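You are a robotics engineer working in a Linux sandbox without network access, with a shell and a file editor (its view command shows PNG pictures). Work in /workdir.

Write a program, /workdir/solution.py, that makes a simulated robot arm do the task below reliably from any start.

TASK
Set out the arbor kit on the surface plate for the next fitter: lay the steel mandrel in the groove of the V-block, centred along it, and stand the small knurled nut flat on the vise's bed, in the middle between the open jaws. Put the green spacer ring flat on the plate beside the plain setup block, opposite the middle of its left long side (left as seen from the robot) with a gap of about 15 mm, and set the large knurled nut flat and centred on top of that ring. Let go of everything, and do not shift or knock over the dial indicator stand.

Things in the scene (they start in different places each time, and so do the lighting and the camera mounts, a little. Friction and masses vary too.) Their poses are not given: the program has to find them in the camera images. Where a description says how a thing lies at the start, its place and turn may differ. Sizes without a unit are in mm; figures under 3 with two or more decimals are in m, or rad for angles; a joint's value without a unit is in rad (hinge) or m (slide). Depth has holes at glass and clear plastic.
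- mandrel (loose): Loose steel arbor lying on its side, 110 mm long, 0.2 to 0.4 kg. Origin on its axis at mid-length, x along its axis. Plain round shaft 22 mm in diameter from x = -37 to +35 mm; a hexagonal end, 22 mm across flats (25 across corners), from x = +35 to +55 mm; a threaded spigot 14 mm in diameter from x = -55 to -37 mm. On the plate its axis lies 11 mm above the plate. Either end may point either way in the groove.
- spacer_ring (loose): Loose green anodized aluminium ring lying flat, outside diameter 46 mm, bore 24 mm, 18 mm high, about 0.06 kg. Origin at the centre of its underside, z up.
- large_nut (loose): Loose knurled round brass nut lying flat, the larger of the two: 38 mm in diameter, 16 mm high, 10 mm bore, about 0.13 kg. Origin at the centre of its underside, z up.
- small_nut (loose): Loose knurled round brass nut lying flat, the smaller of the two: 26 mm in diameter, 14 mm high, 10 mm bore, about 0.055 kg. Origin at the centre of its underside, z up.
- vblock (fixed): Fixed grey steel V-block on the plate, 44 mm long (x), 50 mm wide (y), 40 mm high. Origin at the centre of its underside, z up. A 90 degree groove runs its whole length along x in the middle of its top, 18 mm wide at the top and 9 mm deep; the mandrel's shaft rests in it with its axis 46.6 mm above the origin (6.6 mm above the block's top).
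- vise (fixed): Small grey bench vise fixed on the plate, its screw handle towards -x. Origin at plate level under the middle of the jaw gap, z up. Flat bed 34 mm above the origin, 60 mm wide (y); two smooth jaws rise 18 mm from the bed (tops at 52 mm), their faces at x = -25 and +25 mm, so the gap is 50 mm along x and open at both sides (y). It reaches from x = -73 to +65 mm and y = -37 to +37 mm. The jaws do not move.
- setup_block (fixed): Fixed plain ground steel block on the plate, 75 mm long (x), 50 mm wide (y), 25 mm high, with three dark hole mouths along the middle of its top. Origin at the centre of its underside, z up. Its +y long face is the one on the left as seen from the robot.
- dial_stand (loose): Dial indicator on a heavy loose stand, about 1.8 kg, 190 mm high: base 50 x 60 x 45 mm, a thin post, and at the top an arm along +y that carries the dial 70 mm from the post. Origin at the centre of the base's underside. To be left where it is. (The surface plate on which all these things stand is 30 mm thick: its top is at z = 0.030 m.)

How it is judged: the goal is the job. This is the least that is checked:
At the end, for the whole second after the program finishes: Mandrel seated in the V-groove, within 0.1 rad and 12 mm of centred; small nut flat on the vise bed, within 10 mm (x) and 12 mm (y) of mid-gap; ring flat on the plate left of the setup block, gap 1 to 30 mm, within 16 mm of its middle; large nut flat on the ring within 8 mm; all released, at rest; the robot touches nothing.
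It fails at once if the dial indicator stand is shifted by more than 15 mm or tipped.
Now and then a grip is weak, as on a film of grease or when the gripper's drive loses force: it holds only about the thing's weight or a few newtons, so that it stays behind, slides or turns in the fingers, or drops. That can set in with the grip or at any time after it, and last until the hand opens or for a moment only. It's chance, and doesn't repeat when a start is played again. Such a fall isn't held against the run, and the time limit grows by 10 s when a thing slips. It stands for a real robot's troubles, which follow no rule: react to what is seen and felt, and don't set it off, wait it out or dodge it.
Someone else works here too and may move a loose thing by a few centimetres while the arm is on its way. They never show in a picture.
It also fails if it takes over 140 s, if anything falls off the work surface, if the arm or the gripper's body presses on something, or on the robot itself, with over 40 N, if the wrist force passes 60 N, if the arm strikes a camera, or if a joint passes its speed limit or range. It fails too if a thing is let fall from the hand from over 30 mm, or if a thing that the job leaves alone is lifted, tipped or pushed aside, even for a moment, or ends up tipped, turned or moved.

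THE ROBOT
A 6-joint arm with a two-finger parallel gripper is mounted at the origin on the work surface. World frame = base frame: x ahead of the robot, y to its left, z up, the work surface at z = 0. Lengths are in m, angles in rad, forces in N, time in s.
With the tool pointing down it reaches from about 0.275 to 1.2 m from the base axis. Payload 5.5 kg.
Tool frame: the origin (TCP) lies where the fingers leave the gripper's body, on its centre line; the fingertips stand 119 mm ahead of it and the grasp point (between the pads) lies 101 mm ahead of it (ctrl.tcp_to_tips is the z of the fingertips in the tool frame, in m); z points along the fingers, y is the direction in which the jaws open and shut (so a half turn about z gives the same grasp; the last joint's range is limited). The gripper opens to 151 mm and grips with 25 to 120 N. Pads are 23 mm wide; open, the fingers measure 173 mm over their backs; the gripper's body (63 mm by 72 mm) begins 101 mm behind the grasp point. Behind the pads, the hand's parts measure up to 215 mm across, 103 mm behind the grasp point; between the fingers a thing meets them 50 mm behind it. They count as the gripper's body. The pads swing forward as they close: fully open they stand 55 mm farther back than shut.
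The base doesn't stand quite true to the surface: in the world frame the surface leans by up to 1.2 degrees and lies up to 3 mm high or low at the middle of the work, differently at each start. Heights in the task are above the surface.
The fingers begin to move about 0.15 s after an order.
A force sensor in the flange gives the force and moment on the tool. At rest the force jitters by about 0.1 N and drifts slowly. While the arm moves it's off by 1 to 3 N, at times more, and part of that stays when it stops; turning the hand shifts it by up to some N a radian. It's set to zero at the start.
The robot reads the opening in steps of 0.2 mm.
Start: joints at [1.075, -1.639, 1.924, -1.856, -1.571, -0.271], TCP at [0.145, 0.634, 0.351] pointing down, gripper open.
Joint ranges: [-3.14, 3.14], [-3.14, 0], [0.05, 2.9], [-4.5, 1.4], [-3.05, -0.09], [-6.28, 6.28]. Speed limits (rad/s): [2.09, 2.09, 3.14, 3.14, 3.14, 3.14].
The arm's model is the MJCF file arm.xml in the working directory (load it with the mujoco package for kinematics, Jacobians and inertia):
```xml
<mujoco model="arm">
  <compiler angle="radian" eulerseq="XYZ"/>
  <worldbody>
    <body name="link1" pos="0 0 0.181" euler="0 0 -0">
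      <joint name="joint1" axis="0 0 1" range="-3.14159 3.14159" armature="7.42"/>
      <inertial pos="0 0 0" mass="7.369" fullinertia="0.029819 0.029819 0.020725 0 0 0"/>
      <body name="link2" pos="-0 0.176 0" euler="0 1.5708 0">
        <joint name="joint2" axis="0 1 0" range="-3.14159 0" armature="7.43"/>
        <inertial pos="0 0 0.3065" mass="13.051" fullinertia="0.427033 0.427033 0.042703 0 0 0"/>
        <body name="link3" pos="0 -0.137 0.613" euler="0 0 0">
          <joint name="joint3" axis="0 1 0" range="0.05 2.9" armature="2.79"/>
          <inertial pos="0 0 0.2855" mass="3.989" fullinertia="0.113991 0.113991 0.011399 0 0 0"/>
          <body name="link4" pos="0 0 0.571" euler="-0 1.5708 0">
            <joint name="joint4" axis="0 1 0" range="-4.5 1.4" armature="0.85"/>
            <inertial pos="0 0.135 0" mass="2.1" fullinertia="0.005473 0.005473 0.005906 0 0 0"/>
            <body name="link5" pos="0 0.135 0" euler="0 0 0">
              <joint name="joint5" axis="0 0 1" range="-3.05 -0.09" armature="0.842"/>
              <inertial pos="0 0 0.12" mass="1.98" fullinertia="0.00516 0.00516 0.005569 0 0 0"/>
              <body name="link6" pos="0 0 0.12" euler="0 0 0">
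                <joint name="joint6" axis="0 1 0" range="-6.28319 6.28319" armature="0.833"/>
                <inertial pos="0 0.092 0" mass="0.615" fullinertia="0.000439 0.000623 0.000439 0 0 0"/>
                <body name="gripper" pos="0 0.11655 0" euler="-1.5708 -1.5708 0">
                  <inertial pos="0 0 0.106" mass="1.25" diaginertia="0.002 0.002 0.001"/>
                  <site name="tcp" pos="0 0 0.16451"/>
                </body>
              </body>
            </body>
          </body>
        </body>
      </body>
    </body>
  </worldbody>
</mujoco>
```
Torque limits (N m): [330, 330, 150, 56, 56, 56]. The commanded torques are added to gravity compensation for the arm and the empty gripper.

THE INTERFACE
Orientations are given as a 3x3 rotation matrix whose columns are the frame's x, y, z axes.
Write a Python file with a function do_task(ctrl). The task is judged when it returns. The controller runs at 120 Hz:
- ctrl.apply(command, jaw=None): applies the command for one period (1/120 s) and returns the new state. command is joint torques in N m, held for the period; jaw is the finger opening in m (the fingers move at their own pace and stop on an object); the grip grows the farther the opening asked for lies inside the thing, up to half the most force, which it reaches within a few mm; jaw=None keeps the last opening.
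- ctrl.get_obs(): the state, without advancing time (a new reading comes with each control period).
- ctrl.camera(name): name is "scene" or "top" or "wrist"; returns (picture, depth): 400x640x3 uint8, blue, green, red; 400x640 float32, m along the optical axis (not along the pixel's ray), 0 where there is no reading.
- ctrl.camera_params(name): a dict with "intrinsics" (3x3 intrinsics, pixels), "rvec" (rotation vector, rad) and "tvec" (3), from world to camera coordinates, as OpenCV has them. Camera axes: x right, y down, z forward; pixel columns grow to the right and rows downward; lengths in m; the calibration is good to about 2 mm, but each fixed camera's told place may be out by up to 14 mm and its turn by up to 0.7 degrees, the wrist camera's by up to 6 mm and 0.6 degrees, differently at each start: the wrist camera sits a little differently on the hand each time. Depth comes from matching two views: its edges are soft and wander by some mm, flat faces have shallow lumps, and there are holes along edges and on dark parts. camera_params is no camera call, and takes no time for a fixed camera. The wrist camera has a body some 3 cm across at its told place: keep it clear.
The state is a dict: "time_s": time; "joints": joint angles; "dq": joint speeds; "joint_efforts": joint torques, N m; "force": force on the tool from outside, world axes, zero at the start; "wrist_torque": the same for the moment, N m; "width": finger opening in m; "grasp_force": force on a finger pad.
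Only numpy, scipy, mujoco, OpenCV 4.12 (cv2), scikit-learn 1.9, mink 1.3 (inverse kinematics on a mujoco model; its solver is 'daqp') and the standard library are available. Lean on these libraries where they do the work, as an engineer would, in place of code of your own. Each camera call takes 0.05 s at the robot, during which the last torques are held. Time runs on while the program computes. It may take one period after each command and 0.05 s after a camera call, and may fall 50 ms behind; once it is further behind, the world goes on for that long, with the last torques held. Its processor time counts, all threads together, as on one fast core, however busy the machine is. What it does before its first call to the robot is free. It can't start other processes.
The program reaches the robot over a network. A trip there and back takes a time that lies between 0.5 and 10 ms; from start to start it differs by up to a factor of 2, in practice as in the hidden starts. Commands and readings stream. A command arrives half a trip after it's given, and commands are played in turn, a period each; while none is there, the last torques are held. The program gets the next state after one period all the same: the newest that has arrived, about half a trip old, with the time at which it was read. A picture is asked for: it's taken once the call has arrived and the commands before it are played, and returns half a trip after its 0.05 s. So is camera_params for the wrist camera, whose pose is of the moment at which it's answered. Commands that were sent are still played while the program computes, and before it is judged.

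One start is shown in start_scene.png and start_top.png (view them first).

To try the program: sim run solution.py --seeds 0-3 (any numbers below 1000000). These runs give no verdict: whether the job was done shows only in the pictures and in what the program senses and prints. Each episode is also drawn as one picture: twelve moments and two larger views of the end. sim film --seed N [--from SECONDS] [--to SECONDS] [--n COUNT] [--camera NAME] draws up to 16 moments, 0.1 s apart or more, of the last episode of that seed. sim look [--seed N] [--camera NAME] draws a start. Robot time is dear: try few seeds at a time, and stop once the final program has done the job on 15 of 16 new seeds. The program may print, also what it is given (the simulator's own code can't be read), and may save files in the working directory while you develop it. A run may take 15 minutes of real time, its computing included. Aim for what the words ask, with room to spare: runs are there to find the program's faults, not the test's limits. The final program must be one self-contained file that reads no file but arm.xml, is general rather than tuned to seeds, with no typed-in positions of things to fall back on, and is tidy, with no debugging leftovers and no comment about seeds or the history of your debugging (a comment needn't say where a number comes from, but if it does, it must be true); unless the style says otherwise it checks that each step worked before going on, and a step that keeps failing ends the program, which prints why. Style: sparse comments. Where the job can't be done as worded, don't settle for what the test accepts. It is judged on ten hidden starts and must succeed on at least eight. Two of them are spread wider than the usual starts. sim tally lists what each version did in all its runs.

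View /workdir/start_scene.png

View /workdir/start_top.png

```bash
cd /workdir; ls -la; cat arm.xml | head -5; sim --help; sim run --help; sim look --help; sim film --help; nproc; python -V; python -c "import matplotlib"
```

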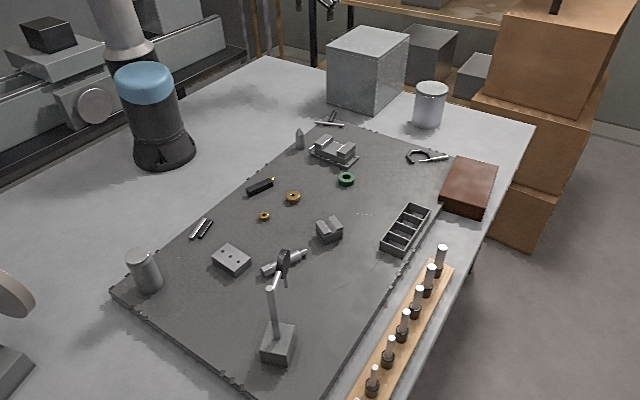

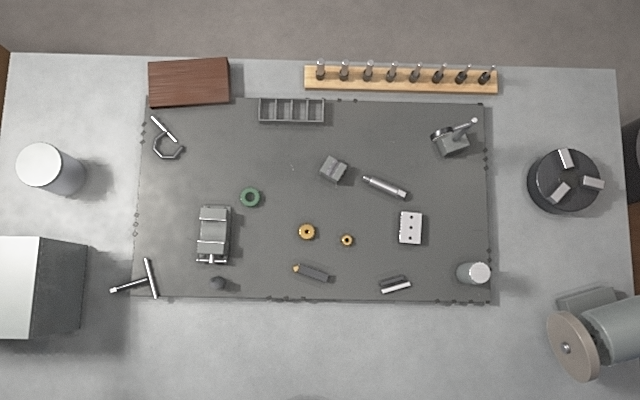

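```text
total 700
drwxr-xr-x  3 agent agent   4096 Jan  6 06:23 .
drwxr-xr-x 23 root  root    4096 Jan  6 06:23 ..
-rw-r--r--  1 agent agent   1917 Jan  1  1970 arm.xml
drwxr-xr-x  2 agent agent   4096 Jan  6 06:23 pics
-rw-r--r--  1 agent agent 368971 Jan  1  1970 start_scene.png
-rw-r--r--  1 agent agent 327524 Jan  1  1970 start_top.png
<mujoco model="arm">
  <compiler angle="radian" eulerseq="XYZ"/>
  <worldbody>
    <body name="link1" pos="0 0 0.181" euler="0 0 -0">
      <joint name="joint1" axis="0 0 1" range="-3.14159 3.14159" armature="7.42"/>
usage: sim [-h] {run,look,film,tally} ...

positional arguments:
  {run,look,film,tally}

options:
  -h, --help            show this help message and exit
usage: sim run [-h] [--seeds SEEDS] [--film] program

positional arguments:
  program

options:
  -h, --help     show this help message and exit
  --seeds SEEDS
  --film
usage: sim look [-h] [--seed SEED] [--camera CAMERA]

options:
  -h, --help       show this help message and exit
  --seed SEED
  --camera CAMERA
usage: sim film [-h] [--seed SEED] [--from START] [--to STOP] [--n N]
                [--camera CAMERA]

options:
  -h, --help       show this help message and exit
  --seed SEED
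  --from START
  --to STOP
  --n N
  --camera CAMERA
4
Python 3.13.15
Traceback (most recent call last):
  File "<string>", line 1, in <module>
    import matplotlib
ModuleNotFoundError: No module named 'matplotlib'
```

```bash
cd /workdir; for s in 1 2 3 4 5 6; do sim look --seed $s --camera top; done; sim look --seed 1 --camera wrist; sim look --seed 1; ls pics; sim tally
```

```text
picture: /workdir/pics/look_1.png
picture: /workdir/pics/look_2.png
picture: /workdir/pics/look_3.png
picture: /workdir/pics/look_4.png
picture: /workdir/pics/look_5.png
picture: /workdir/pics/look_6.png
picture: /workdir/pics/look_7.png
picture: /workdir/pics/look_8.png
look_1.png
look_2.png
look_3.png
look_4.png
look_5.png
look_6.png
look_7.png
look_8.png
no runs yet
```

```bash
cd /workdir; python -c "
import cv2,numpy as np
I=[cv2.imread(f'pics/look_{i}.png') for i in range(1,9)]
print([i.shape for i in I])
I=[cv2.resize(i,(640,400)) for i in I]
cv2.imwrite('m.png',np.vstack([np.hstack(I[i:i+2]) for i in range(0,8,2)]))"
```

View /workdir/m.png

```text
[(400, 640, 3), (400, 640, 3), (400, 640, 3), (400, 640, 3), (400, 640, 3), (400, 640, 3), (400, 640, 3), (400, 640, 3)]
```

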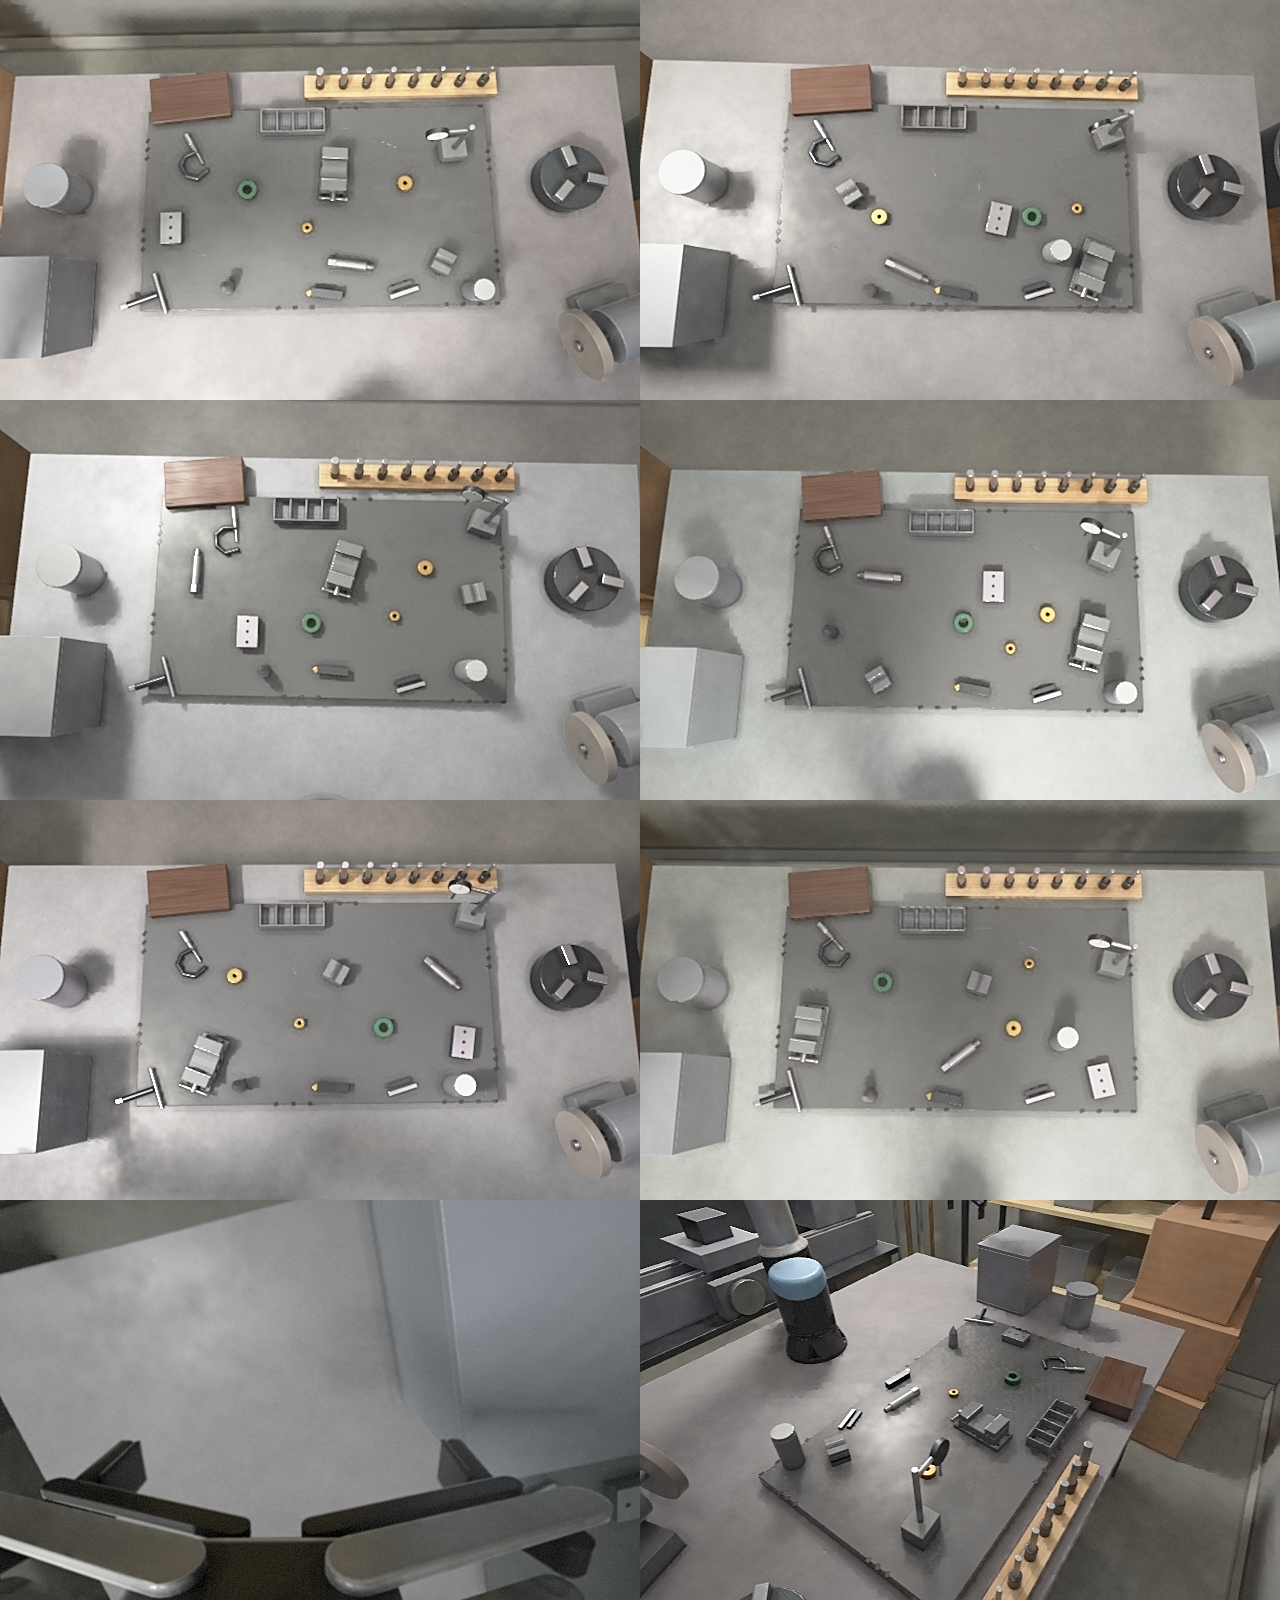

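```bash
cd /workdir; mkdir -p d; cat > cap0.py <<'E'
import numpy as np, pickle, time, os
def do_task(ctrl):
    o=ctrl.get_obs(); print(o, ctrl.tcp_to_tips, [a for a in dir(ctrl) if a[0]!='_'])
    D={}
    for n in ('top','scene','wrist'):
        D[n]=(*ctrl.camera(n),ctrl.camera_params(n)); print(n,D[n][2], ctrl.get_obs()['time_s'])
    D['obs']=ctrl.get_obs()
    for w in (0.08,0.05,0.02,0.0):
        L=[]
        for i in range(120):
            o=ctrl.apply(-20*np.array(o['dq'])*[3,3,2,.5,.5,.5],jaw=w)
            if i%6==0:L.append(round(o['width'],4))
        print(w,L,o['grasp_force'])
        D[w]=ctrl.camera('wrist')
    pickle.dump(D,open('d/cap0.pkl','wb'))
E
sim run cap0.py --seeds 0
```

```text
seed 0: ran (5.66 s)
  peaks (forces smoothed over 0.04 s; joint_speed as a share of its limit): {'wrist_N': 0.5, 'joint_speed': 0.0}
  printed:
    {'time_s': 0.0, 'joints': array([ 1.07499668, -1.6383259 ,  1.92515674, -1.85599255, -1.57079861,
           -0.27100646]), 'dq': array([ 9.61062456e-04, -5.57186261e-04, -1.94156794e-03, -8.07345592e-04,
           -1.59912858e-03, -6.34570908e-05]), 'joint_efforts': array([ 8.94381870e-02, -4.12514284e+01, -4.70239576e+01, -4.50169050e+00,
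           -2.08979918e-02,  3.87035005e-03]), 'force': array([0., 0., 0.]), 'wrist_torque': array([-6.59189132e-05, -9.27500168e-04,  5.61054497e-04]), 'grasp_force': 0.0, 'width': 0.15076599999999998} 0.1187 ['Unreachable', 'apply', 'camera', 'camera_params', 'get_obs', 'tcp_to_tips']
    top {'intrinsics': array([[490.0248841 ,   0.        , 320.05196168],
           [  0.        , 490.0248841 , 203.13657775],
           [  0.        ,   0.        ,   1.        ]]), 'rvec': array([ 2.11448699, -2.14394497,  0.17074306]), 'tvec': array([-0.00336581,  0.58205261,  1.12010328])} 0.05
    scene {'intrinsics': array([[403.72046909,   0.        , 322.08598562],
           [  0.        , 403.72046909, 194.51559494],
           [  0.        ,   0.        ,   1.        ]]), 'rvec': array([ 2.21230995,  0.71278621, -0.30781138]), 'tvec': array([-0.45804951, -0.16126255,  1.31752534])} 0.1
    wrist {'intrinsics': array([[364.87002232,   0.        , 318.5191068 ],
           [  0.        , 364.87002232, 198.52122202],
           [  0.        ,   0.        ,   1.        ]]), 'rvec': array([-2.79070085,  0.31510748,  0.0538472 ]), 'tvec': array([-0.00969307,  0.54837325,  0.67135059])} 0.15
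    0.08 [0.1508, 0.1508, 0.1508, 0.1502, 0.1454, 0.1397, 0.1331, 0.1257, 0.1173, 0.108, 0.0983, 0.0879, 0.0806, 0.0801, 0.0799, 0.0799, 0.0799, 0.0799, 0.0799, 0.0799] 0.0
    0.05 [0.0799, 0.0799, 0.0799, 0.0794, 0.0723, 0.0644, 0.0564, 0.0504, 0.05, 0.05, 0.05, 0.05, 0.05, 0.05, 0.05, 0.05, 0.05, 0.05, 0.05, 0.05] 0.0
    0.02 [0.05, 0.05, 0.05, 0.0495, 0.0424, 0.0344, 0.0263, 0.0205, 0.0199, 0.0199, 0.0199, 0.0199, 0.0199, 0.0199, 0.0199, 0.0199, 0.0199, 0.0199, 0.0199, 0.0199] 0.0
    0.0 [0.0199, 0.0199, 0.0199, 0.0194, 0.0123, 0.0044, 0.0002, 0.0, 0.0, 0.0, 0.0, 0.0, 0.0, 0.0, 0.0, -0.0, -0.0, -0.0, 0.0, 0.0] 0.0
seed 0 drawn, picture: /workdir/pics/film_1_0.png
1 run
```

```bash
cd /workdir; cat > v0.py <<'E'
import pickle,cv2,numpy as np,mujoco
np.set_printoptions(precision=4,suppress=True)
D=pickle.load(open('d/cap0.pkl','rb'))
m=mujoco.MjModel.from_xml_path('arm.xml');d=mujoco.MjData(m);d.qpos[:]=D['obs']['joints'];mujoco.mj_forward(m,d)
p=d.site_xpos[0];Rt=d.site_xmat[0].reshape(3,3);print(p,Rt)
for n in('top','scene','wrist'):
    c=D[n][2];R=cv2.Rodrigues(c['rvec'])[0];C=-R.T@c['tvec'];print(n,C,R.T)
Rc=Rt.T@R.T;pc=Rt.T@(C-p);print(pc,Rc)
def cloud(dep,c):
    K=c['intrinsics'];R=cv2.Rodrigues(c['rvec'])[0]
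    v,u=np.mgrid[:400,:640]
    P=np.dstack([(u-K[0,2])/K[0,0]*dep,(v-K[1,2])/K[1,1]*dep,dep])
    return (P-c['tvec'])@R
out=[]
for n in('top','scene'):
    P=cloud(D[n][1],D[n][2]);z=cv2.applyColorMap(np.clip((P[...,2]-.01)/.09*255,0,255).astype('u1'),cv2.COLORMAP_TURBO);z[D[n][1]==0]=0
    out.append(np.hstack([D[n][0],z]))
    if n=='top':
        for u,v in[(150,100),(485,105),(490,300),(135,298),(450,140),(40,170),(20,280),(570,180),(590,340)]:print(u,v,P[v,u])
for w in(.08,.05,0.):
    z=cv2.applyColorMap(np.clip(D[w][1]/.4*255,0,255).astype('u1'),cv2.COLORMAP_TURBO);z[D[w][1]==0]=0
    out.append(np.hstack([D[w][0],z]))
cv2.imwrite('m.png',np.vstack(out))
E
python v0.py
```

View /workdir/m.png

View /workdir/pics/film_1_0.png

```text
[0.1447 0.6333 0.3498] [[ 0.2229  0.9748 -0.0008]
 [ 0.9748 -0.2229 -0.0014]
 [-0.0016 -0.0004 -1.    ]]
top [ 0.3854 -0.0203  1.2019] [[-0.013  -0.9857  0.1681]
 [-0.9999  0.0145  0.0076]
 [-0.0099 -0.1679 -0.9857]]
scene [ 0.9999 -0.621   0.7656] [[ 0.8137  0.3934 -0.4279]
 [ 0.5812 -0.5418  0.6071]
 [ 0.007  -0.7427 -0.6696]]
wrist [0.1744 0.7177 0.4539] [[ 0.9748 -0.2105 -0.0737]
 [-0.2231 -0.9207 -0.3202]
 [-0.0004  0.3286 -0.9445]]
[ 0.0888  0.0101 -0.1042] [[-0.0002 -0.945  -0.3271]
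 [ 1.     -0.0002 -0.    ]
 [-0.     -0.3271  0.945 ]]
150 100 [0.8448 0.4046 0.0572]
485 105 [ 0.8301 -0.429   0.0253]
490 300 [ 0.3496 -0.4054  0.0312]
135 298 [0.3652 0.4186 0.0542]
450 140 [ 0.7394 -0.3352  0.0285]
40 170 [0.6506 0.6127 0.141 ]
20 280 [0.4061 0.579  0.2327]
570 180 [ 0.6261 -0.6025  0.0643]
590 340 [ 0.2739 -0.5458  0.1901]
```

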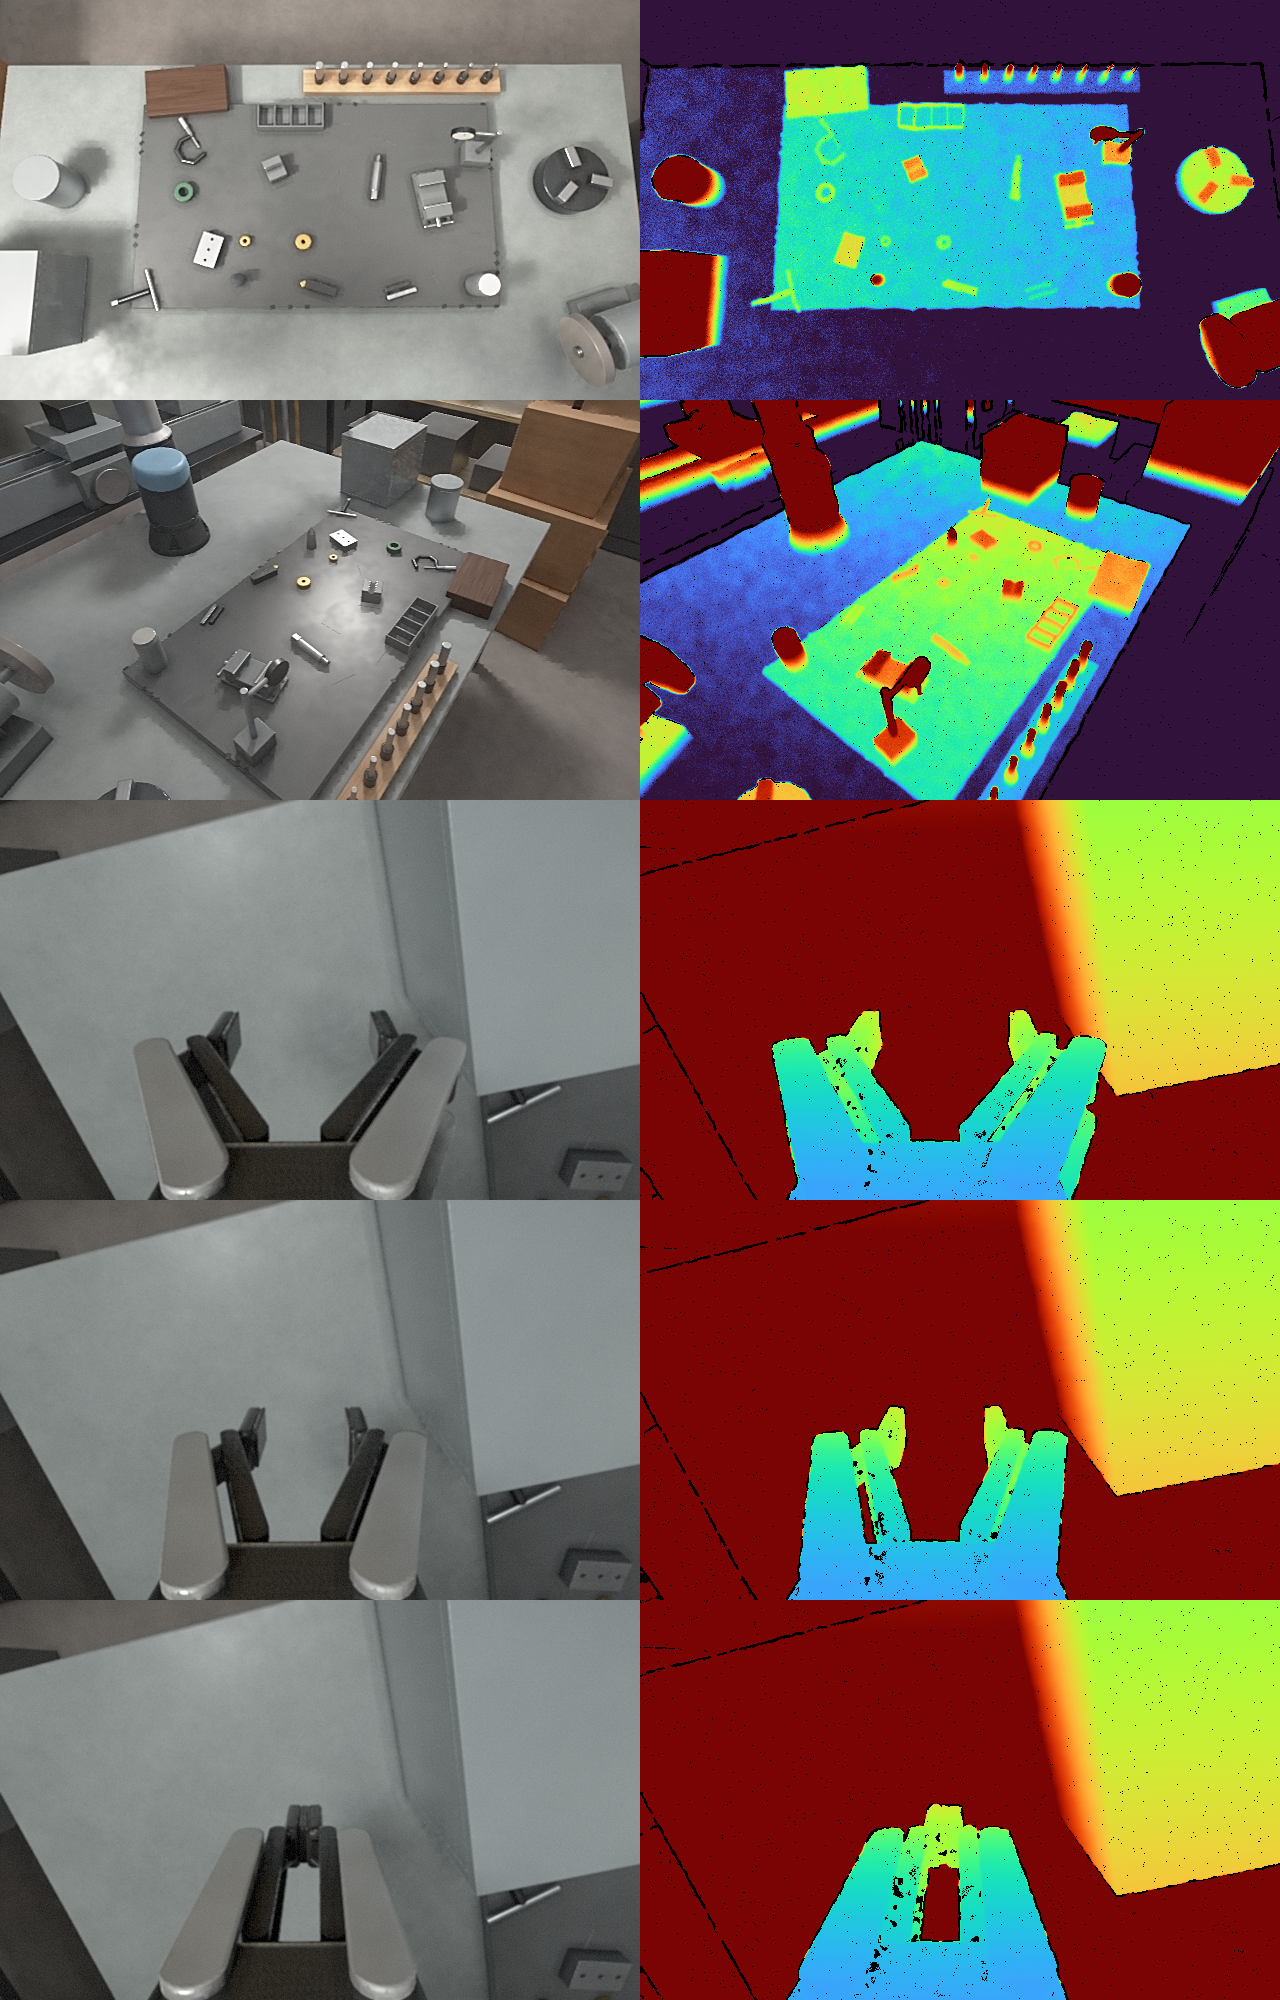

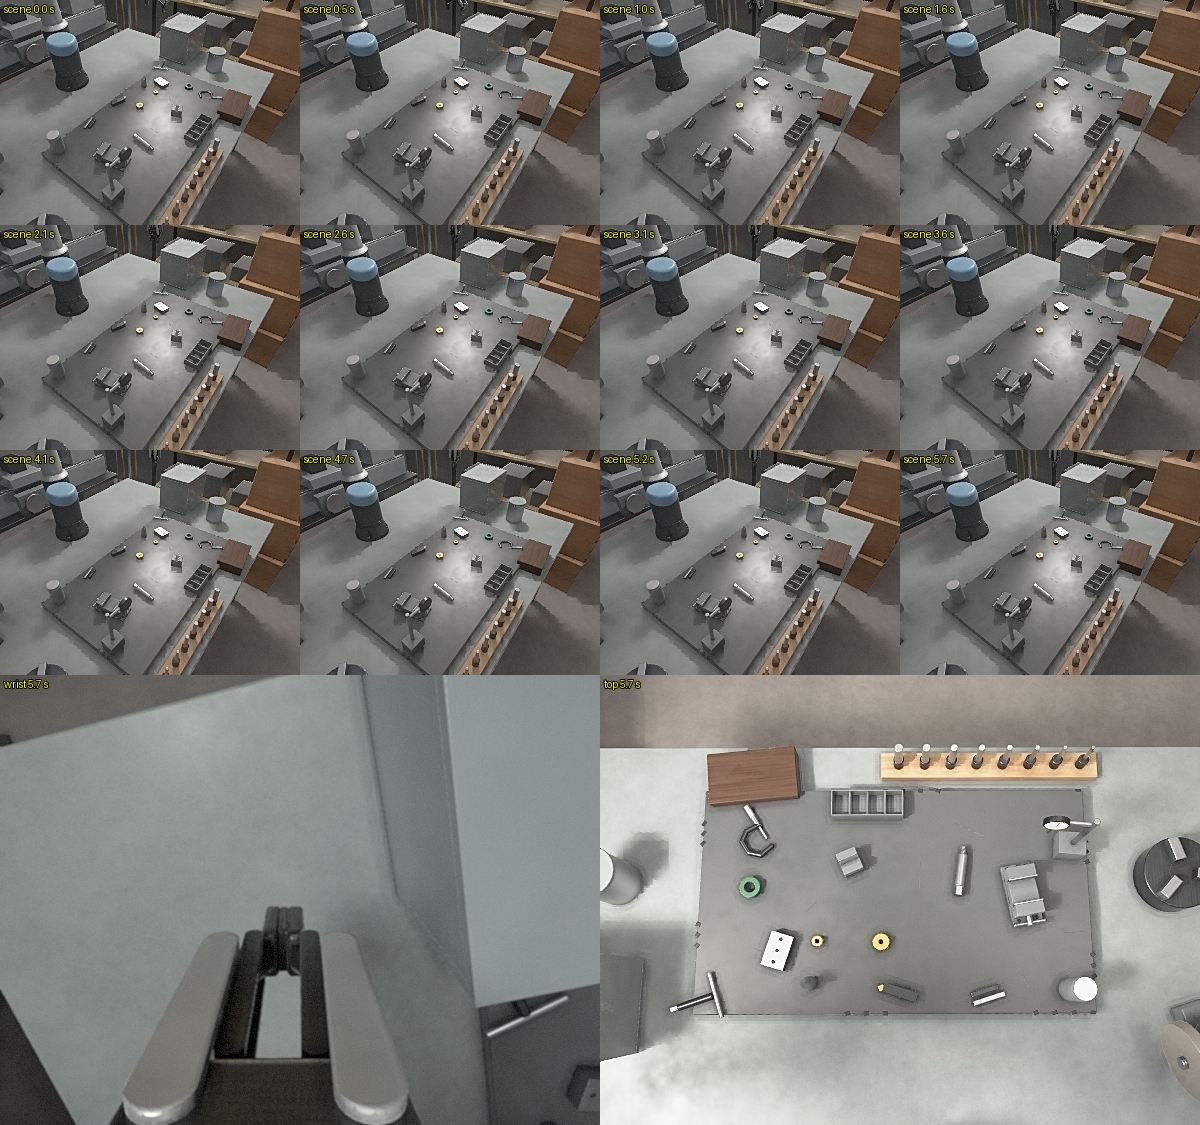

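```bash
cd /workdir; cat >> v0.py <<'E'
out=[]
for w in('wrist',.08,.05,.02,0.):
    P=(cloud(D[w][1],D['wrist'][2])-p)@Rt
    ok=(D[w][1]>0)&(D[w][1]<.27)&(abs(P[...,0])<.05)
    Q=P[ok]
    im=np.zeros((600,800,3),'u1')
    for i in range(-10,11): cv2.line(im,(400+40*i,0),(400+40*i,600),(60,60,60))
    for i in range(15): cv2.line(im,(0,40*i),(800,40*i),(60,60,60))
    u=(Q[:,1]*4000+400).astype(int);v=(Q[:,2]*4000+80).astype(int);k=(u>=0)&(u<800)&(v>=0)&(v<600)
    im[v[k],u[k]]=cv2.applyColorMap(np.clip((Q[k,0]+.02)/.05*255,0,255).astype('u1'),cv2.COLORMAP_TURBO)[:,0]
    out.append(im)
    t=Q[Q[:,2]>Q[:,2].max()-.025]
    for s in(t[t[:,1]<np.median(t[:,1])],t[t[:,1]>np.median(t[:,1])]):print(w,np.percentile(s,[2,50,98],axis=0).T.ravel())
out.append(cv2.resize(D[.02][0][180:330,210:410],(800,600),interpolation=cv2.INTER_CUBIC))
cv2.imwrite('m.png',np.vstack([np.hstack(out[i:i+2]) for i in(0,2,4)]))
E
python v0.py | tail -10
```

View /workdir/m.png

```text
wrist [0.0294 0.0409 0.0496 0.0969 0.099  0.1014 0.143  0.1533 0.1651]
wrist [-0.0148  0.0129  0.0279  0.1018  0.1051  0.1117  0.1429  0.1478  0.1585]
0.08 [0.0291 0.0413 0.0496 0.0969 0.0987 0.1013 0.1433 0.1535 0.1654]
0.08 [-0.0144  0.014   0.029   0.1015  0.1052  0.1117  0.1433  0.1483  0.1585]
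0.05 [0.029  0.0407 0.0497 0.0968 0.0985 0.1013 0.1431 0.1532 0.1657]
0.05 [-0.0148  0.0141  0.0284  0.1016  0.1052  0.1117  0.1429  0.1481  0.1583]
0.02 [0.0277 0.0402 0.0495 0.0967 0.0987 0.1016 0.1412 0.1513 0.1643]
0.02 [-0.0202  0.0112  0.0271  0.102   0.1056  0.1124  0.141   0.1465  0.1575]
0.0 [0.0292 0.0411 0.0496 0.0971 0.0988 0.1008 0.1432 0.153  0.1653]
0.0 [-0.0168  0.0138  0.0294  0.101   0.1051  0.1116  0.1429  0.148   0.1585]
```

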